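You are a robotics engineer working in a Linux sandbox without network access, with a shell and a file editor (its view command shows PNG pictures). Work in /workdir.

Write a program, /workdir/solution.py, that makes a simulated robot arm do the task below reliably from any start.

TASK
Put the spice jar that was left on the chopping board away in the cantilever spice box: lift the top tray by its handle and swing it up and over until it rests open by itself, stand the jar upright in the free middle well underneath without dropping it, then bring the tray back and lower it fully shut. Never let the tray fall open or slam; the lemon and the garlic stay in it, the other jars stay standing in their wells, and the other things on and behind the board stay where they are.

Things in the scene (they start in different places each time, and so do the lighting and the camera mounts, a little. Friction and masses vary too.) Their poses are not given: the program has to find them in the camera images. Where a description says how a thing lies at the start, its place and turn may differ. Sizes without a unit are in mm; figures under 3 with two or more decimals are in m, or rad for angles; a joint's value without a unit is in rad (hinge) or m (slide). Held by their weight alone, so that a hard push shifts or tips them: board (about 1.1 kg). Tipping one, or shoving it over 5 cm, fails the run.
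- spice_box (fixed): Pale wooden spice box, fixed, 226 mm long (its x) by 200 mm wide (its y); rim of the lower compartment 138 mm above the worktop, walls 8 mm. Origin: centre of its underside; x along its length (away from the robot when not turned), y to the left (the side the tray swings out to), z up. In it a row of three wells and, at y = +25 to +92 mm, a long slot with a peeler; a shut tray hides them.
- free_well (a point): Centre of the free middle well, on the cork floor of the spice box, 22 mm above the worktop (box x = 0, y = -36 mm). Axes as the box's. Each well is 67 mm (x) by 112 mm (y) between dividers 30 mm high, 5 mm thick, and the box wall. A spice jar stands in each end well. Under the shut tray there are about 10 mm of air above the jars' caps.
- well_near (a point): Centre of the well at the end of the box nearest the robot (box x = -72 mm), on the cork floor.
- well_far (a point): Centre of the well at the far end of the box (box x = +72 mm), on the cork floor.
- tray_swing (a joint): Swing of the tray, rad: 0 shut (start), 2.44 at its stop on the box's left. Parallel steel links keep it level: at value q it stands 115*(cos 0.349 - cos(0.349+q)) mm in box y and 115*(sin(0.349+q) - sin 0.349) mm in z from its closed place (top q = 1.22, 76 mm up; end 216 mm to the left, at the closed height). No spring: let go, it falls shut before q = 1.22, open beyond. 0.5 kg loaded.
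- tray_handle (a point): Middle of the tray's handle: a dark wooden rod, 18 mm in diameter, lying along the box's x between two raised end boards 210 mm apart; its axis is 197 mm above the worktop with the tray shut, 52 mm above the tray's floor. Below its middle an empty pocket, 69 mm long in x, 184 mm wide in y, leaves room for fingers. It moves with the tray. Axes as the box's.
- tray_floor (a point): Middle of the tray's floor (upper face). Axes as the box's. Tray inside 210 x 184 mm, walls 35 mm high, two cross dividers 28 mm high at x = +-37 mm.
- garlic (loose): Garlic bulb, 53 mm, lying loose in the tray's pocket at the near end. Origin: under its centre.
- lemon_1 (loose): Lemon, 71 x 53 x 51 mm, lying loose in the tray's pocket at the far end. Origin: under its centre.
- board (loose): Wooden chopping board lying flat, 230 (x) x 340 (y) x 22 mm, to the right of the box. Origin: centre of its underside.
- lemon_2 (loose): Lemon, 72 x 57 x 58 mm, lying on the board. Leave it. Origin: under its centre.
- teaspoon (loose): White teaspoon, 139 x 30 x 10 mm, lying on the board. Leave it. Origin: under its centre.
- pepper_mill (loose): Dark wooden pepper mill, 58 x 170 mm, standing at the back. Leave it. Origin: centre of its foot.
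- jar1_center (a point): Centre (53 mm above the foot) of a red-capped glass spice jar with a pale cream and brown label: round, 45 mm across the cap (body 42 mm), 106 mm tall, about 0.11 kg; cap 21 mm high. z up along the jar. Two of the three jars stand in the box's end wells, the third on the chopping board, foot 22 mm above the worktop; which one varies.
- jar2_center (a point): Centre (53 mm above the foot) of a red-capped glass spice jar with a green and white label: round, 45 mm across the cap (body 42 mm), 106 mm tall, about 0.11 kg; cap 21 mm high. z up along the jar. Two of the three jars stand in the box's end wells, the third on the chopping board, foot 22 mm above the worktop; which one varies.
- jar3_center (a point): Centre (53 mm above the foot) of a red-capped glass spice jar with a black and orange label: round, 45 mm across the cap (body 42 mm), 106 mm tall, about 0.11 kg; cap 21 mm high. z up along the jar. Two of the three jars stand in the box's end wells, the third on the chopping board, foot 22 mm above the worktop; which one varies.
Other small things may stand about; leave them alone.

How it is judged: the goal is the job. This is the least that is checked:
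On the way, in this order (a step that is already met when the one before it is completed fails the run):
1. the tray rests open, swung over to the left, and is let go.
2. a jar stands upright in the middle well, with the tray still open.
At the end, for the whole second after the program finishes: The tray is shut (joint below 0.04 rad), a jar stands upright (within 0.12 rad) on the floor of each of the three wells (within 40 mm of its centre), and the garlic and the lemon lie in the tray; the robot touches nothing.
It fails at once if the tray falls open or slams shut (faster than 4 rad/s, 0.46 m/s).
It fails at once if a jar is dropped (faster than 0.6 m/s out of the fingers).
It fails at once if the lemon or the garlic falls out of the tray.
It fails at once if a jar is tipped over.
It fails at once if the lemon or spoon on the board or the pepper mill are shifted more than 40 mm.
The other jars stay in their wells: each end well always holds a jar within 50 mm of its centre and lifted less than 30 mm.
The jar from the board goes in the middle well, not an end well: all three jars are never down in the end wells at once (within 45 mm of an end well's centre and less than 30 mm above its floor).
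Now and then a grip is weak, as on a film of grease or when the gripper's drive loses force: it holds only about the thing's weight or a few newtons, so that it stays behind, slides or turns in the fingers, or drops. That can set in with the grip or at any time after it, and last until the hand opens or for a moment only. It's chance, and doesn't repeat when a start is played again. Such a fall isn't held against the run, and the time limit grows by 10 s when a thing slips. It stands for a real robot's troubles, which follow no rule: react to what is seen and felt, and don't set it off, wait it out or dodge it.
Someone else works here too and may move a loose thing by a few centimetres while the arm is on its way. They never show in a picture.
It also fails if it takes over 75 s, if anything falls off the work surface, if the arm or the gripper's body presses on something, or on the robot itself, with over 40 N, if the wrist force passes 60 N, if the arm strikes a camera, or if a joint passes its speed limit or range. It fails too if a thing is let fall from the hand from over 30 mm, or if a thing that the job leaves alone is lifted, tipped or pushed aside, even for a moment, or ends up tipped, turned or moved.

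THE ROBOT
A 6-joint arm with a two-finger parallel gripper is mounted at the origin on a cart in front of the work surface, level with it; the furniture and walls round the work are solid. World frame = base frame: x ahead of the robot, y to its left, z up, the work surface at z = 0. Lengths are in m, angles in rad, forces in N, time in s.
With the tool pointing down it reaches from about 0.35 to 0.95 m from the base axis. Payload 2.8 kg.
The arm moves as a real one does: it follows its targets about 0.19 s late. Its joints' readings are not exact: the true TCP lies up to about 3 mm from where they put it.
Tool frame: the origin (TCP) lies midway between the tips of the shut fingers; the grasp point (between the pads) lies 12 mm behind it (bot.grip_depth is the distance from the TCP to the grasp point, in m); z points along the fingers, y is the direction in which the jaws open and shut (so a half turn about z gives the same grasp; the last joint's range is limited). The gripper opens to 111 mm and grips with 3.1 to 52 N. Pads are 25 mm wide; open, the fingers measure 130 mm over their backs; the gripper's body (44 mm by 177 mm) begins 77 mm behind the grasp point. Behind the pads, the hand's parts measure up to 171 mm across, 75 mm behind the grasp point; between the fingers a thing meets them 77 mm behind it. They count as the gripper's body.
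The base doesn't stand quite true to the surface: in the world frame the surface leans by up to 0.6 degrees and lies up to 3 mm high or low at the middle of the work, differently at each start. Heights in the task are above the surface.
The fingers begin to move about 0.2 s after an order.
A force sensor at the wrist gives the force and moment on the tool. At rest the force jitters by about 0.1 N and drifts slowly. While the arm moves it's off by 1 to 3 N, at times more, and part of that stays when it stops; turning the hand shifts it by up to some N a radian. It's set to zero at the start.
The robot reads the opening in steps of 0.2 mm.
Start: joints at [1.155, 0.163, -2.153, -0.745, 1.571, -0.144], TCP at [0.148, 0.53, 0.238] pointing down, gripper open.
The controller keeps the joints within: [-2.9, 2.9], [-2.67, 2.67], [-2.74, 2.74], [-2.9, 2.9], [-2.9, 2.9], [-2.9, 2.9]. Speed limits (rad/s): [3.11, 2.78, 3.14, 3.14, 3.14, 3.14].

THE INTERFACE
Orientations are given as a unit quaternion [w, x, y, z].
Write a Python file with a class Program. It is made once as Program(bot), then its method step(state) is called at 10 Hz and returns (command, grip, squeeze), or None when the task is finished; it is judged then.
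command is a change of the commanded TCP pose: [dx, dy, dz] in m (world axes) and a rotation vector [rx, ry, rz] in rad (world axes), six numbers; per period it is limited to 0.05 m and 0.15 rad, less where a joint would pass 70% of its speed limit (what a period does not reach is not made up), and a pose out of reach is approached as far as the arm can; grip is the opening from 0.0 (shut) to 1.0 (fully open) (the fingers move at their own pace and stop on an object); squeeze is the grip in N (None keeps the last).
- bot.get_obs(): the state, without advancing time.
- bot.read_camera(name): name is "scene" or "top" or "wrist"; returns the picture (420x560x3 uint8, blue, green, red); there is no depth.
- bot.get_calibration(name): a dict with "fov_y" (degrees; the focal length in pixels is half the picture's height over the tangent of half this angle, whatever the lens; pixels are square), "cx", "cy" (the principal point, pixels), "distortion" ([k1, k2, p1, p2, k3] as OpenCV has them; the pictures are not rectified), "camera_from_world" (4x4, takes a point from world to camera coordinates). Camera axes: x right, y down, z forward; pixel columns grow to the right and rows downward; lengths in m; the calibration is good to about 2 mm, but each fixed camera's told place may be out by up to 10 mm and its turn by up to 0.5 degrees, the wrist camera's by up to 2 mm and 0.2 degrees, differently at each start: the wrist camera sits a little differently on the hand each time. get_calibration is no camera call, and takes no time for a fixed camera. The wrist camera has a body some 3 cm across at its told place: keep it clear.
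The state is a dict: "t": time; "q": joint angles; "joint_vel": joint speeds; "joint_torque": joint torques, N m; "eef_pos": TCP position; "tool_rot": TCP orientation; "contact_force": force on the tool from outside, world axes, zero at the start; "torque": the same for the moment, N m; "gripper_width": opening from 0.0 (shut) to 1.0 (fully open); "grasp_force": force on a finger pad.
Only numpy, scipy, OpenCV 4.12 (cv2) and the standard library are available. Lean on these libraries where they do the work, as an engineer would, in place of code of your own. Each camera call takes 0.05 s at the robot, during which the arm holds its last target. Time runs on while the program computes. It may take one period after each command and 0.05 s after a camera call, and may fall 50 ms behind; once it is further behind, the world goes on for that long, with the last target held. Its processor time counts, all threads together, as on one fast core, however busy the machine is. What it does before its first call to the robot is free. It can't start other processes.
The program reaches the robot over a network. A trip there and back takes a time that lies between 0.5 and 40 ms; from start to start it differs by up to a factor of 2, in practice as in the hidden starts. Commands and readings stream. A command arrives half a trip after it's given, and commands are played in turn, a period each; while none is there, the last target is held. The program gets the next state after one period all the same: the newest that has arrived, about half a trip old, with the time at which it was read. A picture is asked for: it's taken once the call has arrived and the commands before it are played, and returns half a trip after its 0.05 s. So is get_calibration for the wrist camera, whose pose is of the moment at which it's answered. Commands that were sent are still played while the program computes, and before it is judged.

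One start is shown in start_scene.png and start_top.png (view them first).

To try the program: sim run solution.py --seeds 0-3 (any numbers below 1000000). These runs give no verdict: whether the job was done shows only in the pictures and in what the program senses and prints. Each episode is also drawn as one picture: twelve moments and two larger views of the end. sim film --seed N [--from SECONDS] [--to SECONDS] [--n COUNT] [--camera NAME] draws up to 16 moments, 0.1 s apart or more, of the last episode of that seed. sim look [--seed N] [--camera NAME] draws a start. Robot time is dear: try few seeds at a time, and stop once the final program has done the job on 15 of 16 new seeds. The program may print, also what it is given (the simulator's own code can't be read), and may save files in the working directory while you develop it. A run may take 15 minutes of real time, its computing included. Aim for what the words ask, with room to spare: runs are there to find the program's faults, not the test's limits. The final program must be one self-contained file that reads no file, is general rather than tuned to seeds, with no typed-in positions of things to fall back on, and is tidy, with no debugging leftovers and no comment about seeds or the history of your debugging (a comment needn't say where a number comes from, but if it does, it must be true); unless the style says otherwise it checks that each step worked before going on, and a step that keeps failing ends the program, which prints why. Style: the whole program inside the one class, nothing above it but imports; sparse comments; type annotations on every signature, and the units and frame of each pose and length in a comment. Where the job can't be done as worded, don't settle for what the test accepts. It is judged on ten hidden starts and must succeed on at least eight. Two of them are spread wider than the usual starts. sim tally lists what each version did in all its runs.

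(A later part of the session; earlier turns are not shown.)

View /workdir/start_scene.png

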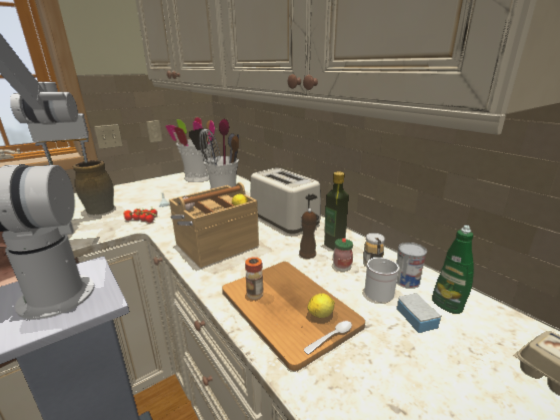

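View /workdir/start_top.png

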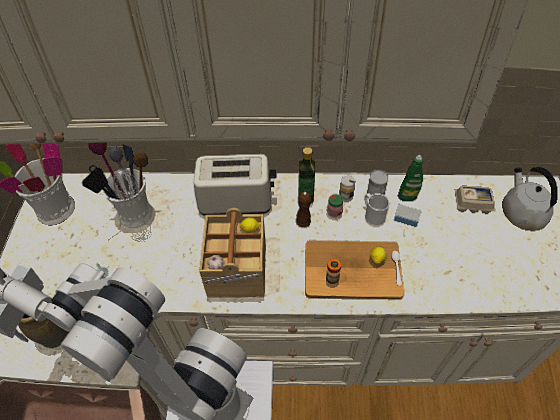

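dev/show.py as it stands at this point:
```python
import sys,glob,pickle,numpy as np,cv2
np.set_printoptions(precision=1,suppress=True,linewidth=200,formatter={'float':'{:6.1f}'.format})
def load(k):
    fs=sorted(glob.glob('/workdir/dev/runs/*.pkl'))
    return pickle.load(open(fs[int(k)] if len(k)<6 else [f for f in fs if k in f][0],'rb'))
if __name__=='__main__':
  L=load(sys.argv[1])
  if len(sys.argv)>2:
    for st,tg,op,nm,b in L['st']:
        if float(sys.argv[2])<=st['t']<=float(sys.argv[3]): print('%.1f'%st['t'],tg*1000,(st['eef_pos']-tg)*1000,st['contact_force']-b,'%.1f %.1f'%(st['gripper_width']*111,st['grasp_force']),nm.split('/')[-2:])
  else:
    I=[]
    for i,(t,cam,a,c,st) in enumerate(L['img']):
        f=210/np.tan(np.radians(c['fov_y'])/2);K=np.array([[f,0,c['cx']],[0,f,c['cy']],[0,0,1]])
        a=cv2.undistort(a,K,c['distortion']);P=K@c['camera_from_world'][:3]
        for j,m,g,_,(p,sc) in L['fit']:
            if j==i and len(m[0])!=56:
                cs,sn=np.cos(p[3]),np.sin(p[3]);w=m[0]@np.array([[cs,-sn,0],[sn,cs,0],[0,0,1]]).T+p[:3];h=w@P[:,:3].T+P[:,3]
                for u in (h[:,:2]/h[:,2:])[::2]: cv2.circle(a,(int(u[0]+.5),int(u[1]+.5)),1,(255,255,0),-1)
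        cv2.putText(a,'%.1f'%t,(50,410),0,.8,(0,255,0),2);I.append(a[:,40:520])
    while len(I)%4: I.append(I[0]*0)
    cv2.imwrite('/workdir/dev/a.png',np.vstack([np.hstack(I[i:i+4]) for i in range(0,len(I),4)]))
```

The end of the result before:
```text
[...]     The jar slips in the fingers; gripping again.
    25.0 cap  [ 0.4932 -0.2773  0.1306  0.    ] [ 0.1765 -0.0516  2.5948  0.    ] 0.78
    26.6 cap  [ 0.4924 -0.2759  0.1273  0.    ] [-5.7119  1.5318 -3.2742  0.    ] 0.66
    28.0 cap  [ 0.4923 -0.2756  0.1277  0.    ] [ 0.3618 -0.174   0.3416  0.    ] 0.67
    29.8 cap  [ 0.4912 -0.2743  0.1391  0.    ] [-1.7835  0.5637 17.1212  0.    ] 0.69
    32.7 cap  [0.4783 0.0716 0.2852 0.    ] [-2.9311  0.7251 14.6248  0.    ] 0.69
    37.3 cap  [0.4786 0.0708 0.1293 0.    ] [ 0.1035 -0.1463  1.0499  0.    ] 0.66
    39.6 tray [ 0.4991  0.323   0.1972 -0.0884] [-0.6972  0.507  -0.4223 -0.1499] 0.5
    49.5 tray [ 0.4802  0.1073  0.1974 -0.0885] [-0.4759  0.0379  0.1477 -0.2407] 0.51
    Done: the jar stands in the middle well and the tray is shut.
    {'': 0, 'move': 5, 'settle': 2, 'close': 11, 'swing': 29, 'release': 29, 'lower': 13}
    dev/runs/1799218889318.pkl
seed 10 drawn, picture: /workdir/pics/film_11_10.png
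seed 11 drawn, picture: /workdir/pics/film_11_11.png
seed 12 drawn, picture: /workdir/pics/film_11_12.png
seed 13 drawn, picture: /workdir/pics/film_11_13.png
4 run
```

```bash
cd /workdir; python3 dev/show.py 890097 18.4 23; python3 dev/show.py 889318 19 23;  python3 dev/show.py 888418 25.3 27.5; python3 dev/show.py 888418 5 12;python3 dev/show.py 889318; cp dev/a.png dev/b.png;  python3 dev/show.py 890097
```

View /workdir/dev/a.png

View /workdir/dev/b.png

```text
18.5 [ 380.7 -330.4   90.4] [  -0.3   -0.4    1.2] [   0.1   -0.0    0.2] 111.0 0.0 ['descend', 'settle']
18.6 [ 380.7 -330.4   90.4] [  -0.3   -0.6    1.4] [  -0.1   -0.1   -0.1] 111.0 0.0 ['descend', 'settle']
18.7 [ 380.7 -330.4   90.4] [  -0.2   -0.6    1.5] [   0.4    0.3    0.2] 111.0 0.0 ['pick_jar', 'close']
18.8 [ 380.7 -330.4   90.4] [  -0.2   -0.5    1.3] [   0.1    0.3   -0.1] 111.0 0.0 ['pick_jar', 'close']
18.9 [ 380.7 -330.4   90.4] [  -0.4   -0.4    0.8] [  -0.3    0.2    0.2] 103.5 0.0 ['pick_jar', 'close']
19.0 [ 380.7 -330.4   90.4] [  -0.4   -0.3    0.5] [  -0.2    0.3    0.2] 91.7 0.0 ['pick_jar', 'close']
19.1 [ 380.7 -330.4   90.4] [  -0.5   -0.3    0.5] [   0.2    0.2    0.3] 79.4 0.0 ['pick_jar', 'close']
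19.2 [ 380.7 -330.4   90.4] [  -0.4   -0.2    0.5] [  -0.1   -0.4    0.3] 67.2 0.0 ['pick_jar', 'close']
19.3 [ 380.7 -330.4   90.4] [  -0.1    0.2    0.5] [   0.1    0.3    0.2] 54.8 0.0 ['pick_jar', 'close']
19.4 [ 380.7 -330.4   90.4] [   0.1    0.4    0.5] [  -0.1   -0.2    0.8] 43.8 15.0 ['pick_jar', 'close']
19.5 [ 380.7 -330.4   90.4] [   0.2    0.4    0.5] [  -0.2   -0.0    0.7] 43.8 15.0 ['pick_jar', 'close']
19.6 [ 380.7 -330.4   90.4] [   0.2    0.4    0.5] [  -0.2   -0.2    0.8] 43.8 15.0 ['pick_jar', 'close']
19.7 [ 380.7 -330.4   91.4] [   0.2    0.4   -0.5] [   0.2   -0.3    0.6] 43.8 15.0 ['pick_jar', 'move']
19.8 [ 380.7 -330.4   94.4] [   0.2    0.4   -3.5] [   0.2   -0.2    0.7] 43.8 15.0 ['pick_jar', 'move']
19.9 [ 380.7 -330.4   98.4] [   0.1    0.5   -7.3] [   0.3   -0.7   -0.6] 43.8 15.0 ['pick_jar', 'move']
20.0 [ 380.7 -330.4  101.4] [  -0.8    1.6   -8.7] [  -0.7   -1.0   -1.3] 43.8 15.0 ['pick_jar', 'move']
20.1 [ 380.7 -330.4  102.4] [  -0.8    1.5   -4.8] [   0.2    0.6   -1.5] 43.8 15.0 ['pick_jar', 'move']
20.2 [ 380.7 -330.4  102.4] [  -0.6    1.4   -1.0] [  -0.2   -0.0   -0.7] 43.8 15.0 ['pick_jar', 'settle']
20.3 [ 380.7 -330.4  102.4] [  -0.8    1.5   -0.0] [   0.4    0.3   -1.0] 43.8 15.0 ['pick_jar', 'settle']
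20.4 [ 380.7 -330.4  102.4] [  -1.1    1.9   -0.4] [   0.1    0.3   -1.0] 43.8 15.0 ['pick_jar', 'settle']
20.5 [ 380.7 -330.4  102.4] [  -1.1    2.0   -0.5] [   0.2    0.2   -0.9] 43.8 15.0 ['pick_jar', 'settle']
20.7 [ 380.7 -330.4  101.6] [  -0.2    0.9    1.0] [  -0.2   -0.2   -0.0] 43.8 15.0 ['pick_jar', 'lower']
20.8 [ 380.7 -330.4  100.8] [  -0.1    0.8    1.9] [   0.0   -0.1   -0.3] 43.8 15.0 ['pick_jar', 'lower']
20.9 [ 380.7 -330.4  100.0] [  -0.1    0.7    2.7] [  -0.2   -0.1    0.0] 43.8 15.0 ['pick_jar', 'lower']
21.0 [ 380.7 -330.4   99.2] [  -0.1    0.7    3.5] [   0.0   -0.4    0.5] 43.8 15.0 ['pick_jar', 'lower']
21.1 [ 380.7 -330.4   98.4] [   0.1    0.5    3.6] [   0.1   -0.2    0.8] 43.8 15.0 ['pick_jar', 'lower']
21.2 [ 380.7 -330.4   97.6] [   0.2    0.4    2.9] [   0.0   -0.2    0.1] 43.8 15.0 ['pick_jar', 'lower']
21.3 [ 380.7 -330.4   96.8] [   0.2    0.4    2.3] [  -0.0   -0.4    0.1] 43.8 15.0 ['pick_jar', 'lower']
21.4 [ 380.7 -330.4   96.0] [   0.4    0.2    2.2] [  -0.1   -0.4    0.0] 43.8 15.0 ['pick_jar', 'lower']
21.5 [ 380.7 -330.4   95.2] [   0.6   -0.0    2.4] [   0.3   -0.2   -0.3] 43.8 15.0 ['pick_jar', 'lower']
21.6 [ 380.7 -330.4   94.4] [   0.7   -0.2    2.5] [   0.5    0.3    0.2] 43.8 15.0 ['pick_jar', 'lower']
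21.7 [ 380.7 -330.4   93.6] [   0.8   -0.3    2.6] [  -0.2    0.4    0.1] 43.8 15.0 ['pick_jar', 'lower']
21.8 [ 380.7 -330.4   92.8] [   0.9   -0.4    2.6] [   0.1   -0.5   -0.4] 43.8 15.0 ['pick_jar', 'lower']
21.9 [ 380.7 -330.4   92.0] [   1.0   -0.5    2.7] [  -0.0   -0.5    0.1] 43.8 15.0 ['pick_jar', 'lower']
22.0 [ 380.7 -330.4   91.2] [   1.1   -0.6    2.8] [  -0.2   -0.5    0.1] 43.8 15.0 ['pick_jar', 'lower']
22.1 [ 380.7 -330.4   90.4] [   1.2   -0.7    2.9] [  -0.1   -0.4    0.0] 43.8 15.0 ['pick_jar', 'lower']
22.2 [ 380.7 -330.4   89.6] [   1.3   -0.9    2.9] [   0.5   -0.4   -0.1] 43.8 15.0 ['pick_jar', 'lower']
22.3 [ 380.7 -330.4   89.6] [   0.9   -0.4    1.9] [   0.8   -0.3    0.2] 43.8 15.0 ['pick_jar', 'release']
22.4 [ 380.7 -330.4   89.6] [   0.8   -0.1    1.3] [  -0.5   -0.0    4.5] 43.8 15.0 ['pick_jar', 'release']
22.5 [ 380.7 -330.4   89.6] [   0.6    0.2    1.0] [   0.4   -0.3    1.1] 51.3 0.0 ['pick_jar', 'release']
22.6 [ 380.7 -330.4   89.6] [   0.5    0.3    0.9] [   0.3   -0.4    1.0] 63.0 0.0 ['pick_jar', 'release']
22.7 [ 380.7 -330.4   89.6] [   0.4    0.3    0.9] [   0.1   -0.3    1.3] 75.2 0.0 ['pick_jar', 'release']
22.8 [ 380.7 -330.4   89.6] [   0.4    0.4    0.8] [   0.0   -0.3    1.1] 87.5 0.0 ['pick_jar', 'release']
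22.9 [ 380.7 -330.4   89.6] [   0.4    0.4    0.8] [   0.1   -0.1    1.1] 99.9 0.0 ['pick_jar', 'release']
23.0 [ 380.7 -330.4   89.6] [   0.4    0.4    0.8] [   0.4   -0.1    1.2] 109.2 0.0 ['pick_jar', 'release']
19.0 [ 491.1 -275.0   90.6] [   0.1    0.6    0.9] [   0.1   -0.1   -0.6] 111.0 0.0 ['descend', 'settle']
19.1 [ 491.1 -275.0   90.6] [   0.4    0.3    1.2] [   0.3   -0.1   -0.3] 111.0 0.0 ['descend', 'settle']
19.3 [ 491.1 -275.0   90.6] [   0.5    0.3    1.3] [  -0.1   -0.1   -0.0] 111.0 0.0 ['pick_jar', 'close']
19.4 [ 491.1 -275.0   90.6] [   0.5    0.3    1.3] [  -0.1   -0.1   -0.1] 111.0 0.0 ['pick_jar', 'close']
19.5 [ 491.1 -275.0   90.6] [   0.4    0.2    1.3] [  -0.2   -0.1    0.0] 103.5 0.0 ['pick_jar', 'close']
19.6 [ 491.1 -275.0   90.6] [   0.2    0.3    0.7] [  -0.0    0.1   -0.2] 91.7 0.0 ['pick_jar', 'close']
19.7 [ 491.1 -275.0   90.6] [   0.1    0.3    0.4] [   0.3   -0.0   -0.0] 79.4 0.0 ['pick_jar', 'close']
19.8 [ 491.1 -275.0   90.6] [   0.1    0.3    0.4] [   0.3    0.1    0.0] 67.2 0.0 ['pick_jar', 'close']
19.9 [ 491.1 -275.0   90.6] [   0.1    0.3    0.4] [  -0.1    0.1   -0.0] 54.8 0.0 ['pick_jar', 'close']
20.0 [ 491.1 -275.0   90.6] [   0.1    0.3    0.4] [  -0.3    0.2   -0.2] 43.8 15.0 ['pick_jar', 'close']
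20.1 [ 491.1 -275.0   90.6] [   0.1    0.4    0.4] [  -0.1    0.2   -0.7] 43.8 15.0 ['pick_jar', 'close']
20.2 [ 491.1 -275.0   90.6] [   0.1    0.4    0.4] [   0.0    0.4   -0.8] 43.8 15.0 ['pick_jar', 'close']
20.3 [ 491.1 -275.0   91.6] [   0.1    0.3   -0.6] [  -0.1   -0.0   -0.4] 43.8 15.0 ['pick_jar', 'move']
20.4 [ 491.1 -275.0   94.6] [   0.1    0.4   -3.6] [   0.2    0.2   -0.5] 43.8 15.0 ['pick_jar', 'move']
20.5 [ 491.1 -275.0   98.6] [   0.1    0.4   -7.5] [   0.3    0.0   -1.4] 43.8 15.0 ['pick_jar', 'move']
20.6 [ 491.1 -275.0  101.6] [  -0.9    1.1   -9.1] [   0.9   -0.0   -2.1] 43.8 15.0 ['pick_jar', 'move']
20.7 [ 491.1 -275.0  102.6] [  -0.9    1.1   -5.4] [   0.3    0.0   -2.1] 43.8 15.0 ['pick_jar', 'move']
20.8 [ 491.1 -275.0  102.6] [  -0.7    1.0   -1.4] [  -0.7   -1.1   -0.9] 43.8 15.0 ['pick_jar', 'settle']
20.9 [ 491.1 -275.0  102.6] [  -0.8    1.1   -0.2] [  -0.1    0.2   -1.4] 43.8 15.0 ['pick_jar', 'settle']
21.0 [ 491.1 -275.0  102.6] [  -1.1    1.3   -0.4] [   0.2    0.1   -1.4] 43.8 15.0 ['pick_jar', 'settle']
21.1 [ 491.1 -275.0  101.8] [  -1.3    1.4    0.2] [  -0.3   -0.1    0.0] 43.8 15.0 ['pick_jar', 'lower']
21.2 [ 491.1 -275.0  101.0] [  -1.1    1.3    1.1] [   0.4    0.1   -0.3] 43.8 15.0 ['pick_jar', 'lower']
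21.3 [ 491.1 -275.0  100.2] [  -0.4    0.7    2.5] [   0.1    0.0    0.1] 43.8 15.0 ['pick_jar', 'lower']
21.4 [ 491.1 -275.0   99.4] [  -0.3    0.7    3.4] [  -0.3    0.1    0.2] 43.8 15.0 ['pick_jar', 'lower']
21.5 [ 491.1 -275.0   98.6] [  -0.3    0.7    3.7] [  -0.1   -0.3   -0.2] 43.8 15.0 ['pick_jar', 'lower']
21.6 [ 491.1 -275.0   97.8] [   0.0    0.4    3.3] [  -0.1   -0.5   -0.2] 43.8 15.0 ['pick_jar', 'lower']
21.7 [ 491.1 -275.0   97.0] [  -0.0    0.5    2.4] [  -0.2   -0.2    0.1] 43.8 15.0 ['pick_jar', 'lower']
21.8 [ 491.1 -275.0   96.2] [   0.1    0.4    2.0] [   0.1   -0.3    0.2] 43.8 15.0 ['pick_jar', 'lower']
21.9 [ 491.1 -275.0   95.4] [   0.3    0.3    2.1] [  -0.1   -0.1    0.2] 43.8 15.0 ['pick_jar', 'lower']
22.0 [ 491.1 -275.0   94.6] [   0.4    0.1    2.3] [  -0.1   -0.1    0.7] 43.8 15.0 ['pick_jar', 'lower']
22.1 [ 491.1 -275.0   93.8] [   0.6    0.0    2.4] [   0.2   -0.4    0.1] 43.8 15.0 ['pick_jar', 'lower']
22.2 [ 491.1 -275.0   93.0] [   0.7   -0.0    2.4] [   0.3   -0.1    0.3] 43.8 15.0 ['pick_jar', 'lower']
22.3 [ 491.1 -275.0   92.2] [   0.7   -0.2    2.5] [  -0.0   -0.0    0.5] 43.8 15.0 ['pick_jar', 'lower']
22.4 [ 491.1 -275.0   91.4] [   0.8   -0.2    2.5] [  -0.1    0.1    0.5] 43.8 15.0 ['pick_jar', 'lower']
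22.5 [ 491.1 -275.0   90.6] [   0.9   -0.3    2.6] [  -0.3    0.1    0.8] 43.8 15.0 ['pick_jar', 'lower']
22.6 [ 491.1 -275.0   89.8] [   1.0   -0.4    2.7] [  -0.3   -0.1    0.4] 43.8 15.0 ['pick_jar', 'lower']
22.7 [ 491.1 -275.0   89.8] [   1.1   -0.4    2.0] [   0.2    0.1   -0.1] 43.8 15.0 ['pick_jar', 'release']
22.8 [ 491.1 -275.0   89.8] [   1.1   -0.4    1.5] [  -0.1    0.1    0.1] 43.8 15.0 ['pick_jar', 'release']
22.9 [ 491.1 -275.0   89.8] [   1.2   -0.5    1.5] [   0.1   -0.1    1.4] 51.5 0.0 ['pick_jar', 'release']
25.4 [ 437.6  116.3   92.4] [   1.0    2.2    1.7] [   0.5    0.1    0.4] 44.0 15.0 ['descend', 'settle']
25.5 [ 437.6  116.3   91.6] [   0.9    2.1    2.7] [  -0.6   -0.1    0.3] 44.0 15.0 ['place_jar', 'lower']
25.6 [ 437.6  116.3   90.8] [   0.9    1.8    3.4] [  -0.0    0.3    0.9] 44.0 15.0 ['place_jar', 'lower']
25.7 [ 437.6  116.3   90.0] [   0.7    1.1    3.1] [  -0.5    1.1    0.7] 44.0 15.0 ['place_jar', 'lower']
25.8 [ 437.6  116.3   89.2] [   0.4    0.7    2.4] [  -0.5    1.1    0.5] 44.0 15.0 ['place_jar', 'lower']
25.9 [ 437.6  116.3   88.4] [   0.3    0.4    2.1] [  -0.8    1.0    0.2] 44.0 15.0 ['place_jar', 'lower']
26.0 [ 437.6  116.3   87.6] [   0.2    0.4    2.0] [  -0.3    0.6    0.2] 44.0 15.0 ['place_jar', 'lower']
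26.1 [ 437.6  116.3   86.8] [   0.2    0.3    2.1] [  -0.1    0.9    0.3] 44.0 15.0 ['place_jar', 'lower']
26.2 [ 437.6  116.3   86.0] [   0.4    0.3    2.2] [   0.0    0.5    3.3] 44.0 15.0 ['place_jar', 'lower']
26.3 [ 437.6  116.3   87.5] [   0.5    0.4    0.0] [  -0.1    0.6    3.5] 44.0 15.0 ['place_jar', 'lower']
26.4 [ 437.6  116.3   87.5] [   0.4    0.3   -0.2] [  -0.2    0.3    2.6] 44.0 15.0 ['place_jar', 'release']
26.5 [ 437.6  116.3   87.5] [   0.4    0.3   -0.2] [  -0.5    0.3    2.7] 44.0 15.0 ['place_jar', 'release']
26.6 [ 437.6  116.3   87.5] [   0.4    0.4   -0.2] [  -0.0    0.1    1.9] 51.5 0.0 ['place_jar', 'release']
26.7 [ 437.6  116.3   87.5] [   0.4    0.4   -0.2] [   0.0    0.1    1.7] 63.2 0.0 ['place_jar', 'release']
26.8 [ 437.6  116.3   90.8] [   0.4    0.3   -3.4] [   0.1   -0.1    2.0] 67.4 0.0 ['place_jar', 'move']
26.9 [ 437.6  116.3  100.6] [  -0.7    0.2  -12.6] [   0.2    0.1    1.8] 67.9 0.0 ['place_jar', 'move']
27.0 [ 437.6  116.3  117.0] [  -2.6    0.1  -24.6] [   1.0    0.4    0.6] 68.1 0.0 ['place_jar', 'move']
27.1 [ 437.6  116.3  136.6] [  -5.5   -0.1  -34.6] [   0.5    0.9    0.8] 68.1 0.0 ['place_jar', 'move']
27.2 [ 437.6  116.3  156.2] [  -5.5   -0.2  -38.2] [  -2.0    0.2    2.4] 68.1 0.0 ['place_jar', 'move']
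27.3 [ 437.6  116.3  175.9] [  -4.3   -0.1  -38.2] [   0.2   -0.3    2.1] 68.1 0.0 ['place_jar', 'move']
27.4 [ 437.6  116.3  195.5] [  -3.6    0.0  -37.9] [   0.7    1.5    1.1] 68.1 0.0 ['place_jar', 'move']
27.5 [ 437.6  116.3  211.9] [  -3.3    0.0  -34.7] [  -1.1    0.8    1.8] 68.1 0.0 ['place_jar', 'move']
5.0 [ 442.2  154.3  167.3] [   0.6    0.4    1.4] [   0.2   -0.1    0.1] 52.4 0.0 ['grasp_handle', 'close']
5.1 [ 442.2  154.3  167.3] [   0.5    0.4    1.3] [  -0.1   -0.4    0.1] 40.7 0.0 ['grasp_handle', 'close']
5.2 [ 442.2  154.3  167.3] [   0.4    0.3    1.0] [  -0.2   -0.2    0.0] 28.5 0.0 ['grasp_handle', 'close']
5.3 [ 442.2  154.3  167.3] [   0.3   -1.1    0.5] [  -7.6  -17.1    6.7] 16.8 11.8 ['grasp_handle', 'close']
5.4 [ 442.2  154.3  167.3] [   0.3   -1.2    0.4] [  -5.7   -7.2    8.9] 16.8 12.0 ['grasp_handle', 'close']
5.5 [ 442.2  154.3  167.3] [   0.3   -1.2    0.4] [  -5.6   -7.6    8.6] 16.8 12.0 ['grasp_handle', 'close']
5.6 [ 442.1  154.4  168.3] [   0.4   -1.3   -0.5] [  -5.7   -7.4    8.7] 16.8 12.0 ['move_tray', 'swing']
5.7 [ 442.1  154.8  170.1] [   0.4   -1.7   -2.4] [  -5.6   -7.4    8.6] 16.8 12.0 ['move_tray', 'swing']
5.8 [ 442.1  155.6  172.7] [   0.3   -2.5   -5.0] [  -5.7   -7.4    8.6] 16.8 12.0 ['move_tray', 'swing']
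5.9 [ 442.2  156.8  176.2] [  -0.3   -3.8   -8.2] [  13.4   -3.1   -1.2] 16.8 12.0 ['move_tray', 'swing']
6.0 [ 442.7  158.8  180.3] [  -0.9   -5.1  -10.2] [  19.1    3.2   -8.0] 16.8 12.0 ['move_tray', 'swing']
6.1 [ 443.5  161.4  185.2] [  -1.5   -6.6  -12.0] [  17.8   10.5  -10.8] 17.0 12.0 ['move_tray', 'swing']
6.2 [ 444.2  165.0  190.5] [  -2.1   -8.4  -13.7] [  14.9   10.4  -10.7] 16.8 12.0 ['move_tray', 'swing']
6.3 [ 445.0  169.2  196.3] [  -2.6  -10.3  -15.1] [   9.2    0.3   -7.7] 16.8 12.0 ['move_tray', 'swing']
6.4 [ 445.7  173.6  201.9] [  -2.9  -11.9  -15.8] [   4.4   -4.5   -5.2] 16.8 12.0 ['move_tray', 'swing']
6.5 [ 446.4  178.2  207.2] [  -3.0  -13.4  -16.0] [  -1.8   -9.7   -0.5] 16.8 12.0 ['move_tray', 'swing']
6.6 [ 446.9  183.1  212.4] [  -3.0  -14.5  -16.0] [  -6.6  -13.5    3.9] 17.0 12.0 ['move_tray', 'swing']
6.7 [ 447.4  188.1  217.3] [  -2.9  -15.4  -15.8] [ -11.8  -16.9    9.9] 17.0 12.0 ['move_tray', 'swing']
6.8 [ 447.9  193.4  222.0] [  -2.7  -16.0  -15.4] [ -16.0  -18.8   12.8] 17.0 12.0 ['move_tray', 'swing']
6.9 [ 448.2  198.8  226.4] [  -2.3  -16.4  -14.9] [ -18.0  -17.5   16.4] 17.0 12.0 ['move_tray', 'swing']
7.0 [ 448.5  204.5  230.5] [  -2.0  -16.7  -14.2] [ -18.4  -16.9   16.3] 17.0 12.0 ['move_tray', 'swing']
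7.1 [ 448.9  210.4  234.2] [  -1.7  -16.9  -13.4] [ -17.4  -14.1   14.9] 17.0 12.0 ['move_tray', 'swing']
7.2 [ 449.2  216.6  237.6] [  -1.5  -17.1  -12.6] [ -15.6  -11.0   13.7] 17.0 12.0 ['move_tray', 'swing']
7.3 [ 449.7  223.0  240.4] [  -1.3  -17.3  -11.8] [ -12.4   -9.1   10.8] 16.8 12.0 ['move_tray', 'swing']
7.4 [ 450.2  229.7  242.8] [  -1.2  -17.6  -10.8] [  -7.5   -7.4    7.8] 16.8 12.0 ['move_tray', 'swing']
7.5 [ 450.9  236.4  244.7] [  -1.5  -17.5   -9.4] [   4.1   -0.4   -7.1] 16.8 12.0 ['move_tray', 'swing']
7.6 [ 451.8  243.4  245.8] [  -2.4  -17.0   -7.1] [  10.0    3.5  -20.5] 16.8 12.0 ['move_tray', 'swing']
7.7 [ 452.8  250.5  246.2] [  -3.0  -16.9   -4.8] [   9.9    2.2  -22.6] 16.8 12.0 ['move_tray', 'swing']
7.8 [ 453.8  257.7  246.0] [  -3.0  -16.9   -3.3] [   3.5    0.9  -14.5] 16.8 12.0 ['move_tray', 'swing']
7.9 [ 454.7  264.8  245.7] [  -2.7  -16.3   -2.1] [  -4.2   -0.4   -8.3] 16.8 12.0 ['move_tray', 'swing']
8.0 [ 455.5  271.9  245.0] [  -2.4  -14.8   -0.8] [  -4.7   -0.8  -11.9] 16.8 12.0 ['move_tray', 'swing']
8.1 [ 456.2  278.9  243.8] [  -2.3  -13.7    0.3] [  -5.7   -0.2   -9.9] 16.8 12.0 ['move_tray', 'swing']
8.2 [ 457.0  285.8  242.2] [  -2.1  -13.4    1.3] [  -4.4    1.1   -6.8] 16.8 12.0 ['move_tray', 'swing']
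8.3 [ 457.7  292.6  240.3] [  -2.2  -13.2    2.2] [  -3.4   -1.2   -5.3] 16.8 12.0 ['move_tray', 'swing']
8.4 [ 458.5  299.3  238.0] [  -2.1  -12.7    3.1] [  -2.4   -0.6   -5.5] 16.8 12.0 ['move_tray', 'swing']
8.5 [ 459.2  305.8  235.2] [  -2.1  -12.1    3.9] [  -3.7   -1.2   -6.4] 16.8 12.0 ['move_tray', 'swing']
8.6 [ 459.9  312.2  232.1] [  -1.9  -11.5    4.7] [  -4.9   -0.9   -6.8] 16.8 12.0 ['move_tray', 'swing']
8.7 [ 460.6  318.3  228.5] [  -1.7  -11.0    5.5] [  -5.0   -0.7   -7.4] 16.8 12.0 ['move_tray', 'swing']
8.8 [ 461.2  324.2  224.6] [  -1.6  -10.5    6.2] [  -5.0   -0.1   -5.7] 16.8 12.0 ['move_tray', 'swing']
8.9 [ 461.8  329.9  220.3] [  -1.5  -10.0    7.1] [  -5.5   -1.4   -5.6] 16.8 12.0 ['move_tray', 'swing']
9.0 [ 462.3  335.3  215.6] [  -1.3   -9.5    7.9] [  -4.3   -0.7   -5.2] 16.8 12.0 ['move_tray', 'swing']
9.1 [ 462.9  340.4  210.7] [  -1.2   -9.0    8.5] [  -4.2   -1.1   -5.6] 16.8 12.0 ['move_tray', 'swing']
9.2 [ 463.4  345.2  205.4] [  -1.1   -8.4    9.2] [  -5.2   -0.5   -5.0] 16.8 12.0 ['move_tray', 'swing']
9.3 [ 463.8  349.6  199.9] [  -0.9   -7.7    9.9] [  -4.5   -0.3   -4.8] 16.8 12.0 ['move_tray', 'swing']
9.4 [ 464.2  353.4  194.5] [  -0.7   -6.7   10.0] [  -5.6    0.3   -4.4] 16.8 12.0 ['move_tray', 'swing']
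9.5 [ 464.5  356.5  189.7] [  -0.5   -5.5    9.6] [  -4.1    1.2   -4.1] 16.8 12.0 ['move_tray', 'swing']
9.6 [ 464.7  359.0  185.3] [  -0.3   -4.3    8.8] [  -3.1    1.6   -3.7] 16.8 12.0 ['move_tray', 'swing']
9.7 [ 464.9  360.9  181.4] [  -0.2   -3.3    8.0] [  -2.8    1.3   -4.3] 16.8 12.0 ['move_tray', 'swing']
9.8 [ 465.1  362.4  178.2] [  -0.0   -2.4    7.1] [  -3.3    3.0   -3.6] 16.8 12.0 ['move_tray', 'swing']
9.9 [ 465.2  363.6  175.7] [   0.1   -1.6    6.1] [  -3.5    3.0   -3.4] 16.8 12.0 ['move_tray', 'swing']
10.0 [ 465.2  364.4  173.9] [   0.2   -1.0    5.0] [  -3.1    3.9   -2.8] 16.8 12.0 ['move_tray', 'swing']
10.1 [ 465.2  364.8  172.9] [   0.4   -0.4    3.6] [  -2.0    3.7   -3.9] 16.8 12.0 ['move_tray', 'swing']
10.2 [ 465.3  365.1  172.2] [   0.4    0.0    2.7] [  -1.6    4.3   -4.0] 16.8 12.0 ['move_tray', 'swing']
10.3 [ 465.3  365.5  171.4] [   0.4    0.2    2.4] [  -1.0    4.0   -3.7] 16.8 12.0 ['move_tray', 'swing']
10.4 [ 465.3  365.8  170.7] [   0.4    0.1    2.4] [  -1.7    3.5   -3.7] 16.8 12.0 ['move_tray', 'swing']
10.5 [ 465.4  366.1  170.0] [   0.4    0.1    2.4] [  -1.8    3.7   -3.9] 16.8 12.0 ['move_tray', 'swing']
10.6 [ 465.4  366.4  169.2] [   0.3    0.1    2.3] [  -1.3    3.7   -3.7] 16.8 12.0 ['move_tray', 'swing']
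10.7 [ 465.4  366.7  168.5] [   0.4    0.1    2.3] [  -1.0    3.5   -3.1] 16.8 12.0 ['move_tray', 'swing']
10.8 [ 465.5  367.0  167.7] [   0.3    0.1    2.2] [  -0.3    3.5   -3.4] 16.8 12.0 ['move_tray', 'swing']
10.9 [ 465.5  367.3  167.0] [   0.3    0.1    2.2] [  -0.7    3.3   -3.7] 16.8 12.0 ['move_tray', 'swing']
11.0 [ 465.5  367.6  166.2] [   0.3    0.1    2.2] [   0.0    3.4   -3.5] 16.8 12.0 ['move_tray', 'swing']
11.1 [ 465.6  367.9  165.5] [   0.5    0.1    2.4] [  -4.2   -2.9    5.2] 16.8 12.0 ['move_tray', 'swing']
11.2 [ 465.6  367.9  166.5] [   0.8    0.1    1.1] [ -10.2   -7.3   12.6] 16.8 12.0 ['move_tray', 'swing']
11.3 [ 465.6  367.9  166.5] [   0.8    0.2    1.1] [ -10.8   -8.0   13.4] 16.8 12.0 ['move_tray', 'release']
11.4 [ 465.6  367.9  166.5] [   0.8    0.1    1.1] [ -10.7   -8.2   13.5] 16.8 12.0 ['move_tray', 'release']
11.5 [ 465.6  367.9  166.5] [   0.9    0.1    1.1] [   0.3   -0.7    0.8] 24.5 0.0 ['move_tray', 'release']
11.6 [ 465.6  367.9  166.5] [   0.8    0.2    1.1] [  -0.1   -0.6    0.8] 36.3 0.0 ['move_tray', 'release']
11.7 [ 465.6  367.9  166.5] [   0.8    0.1    1.1] [   0.2   -0.3    0.4] 47.3 0.0 ['move_tray', 'release']
11.8 [ 465.6  367.9  169.8] [   0.8    0.2   -2.2] [  -0.0   -0.4    0.2] 49.7 0.0 ['move_tray', 'move']
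11.9 [ 465.6  367.9  179.6] [   1.4    0.5  -11.6] [   0.7    0.2    0.6] 50.0 0.0 ['move_tray', 'move']
```

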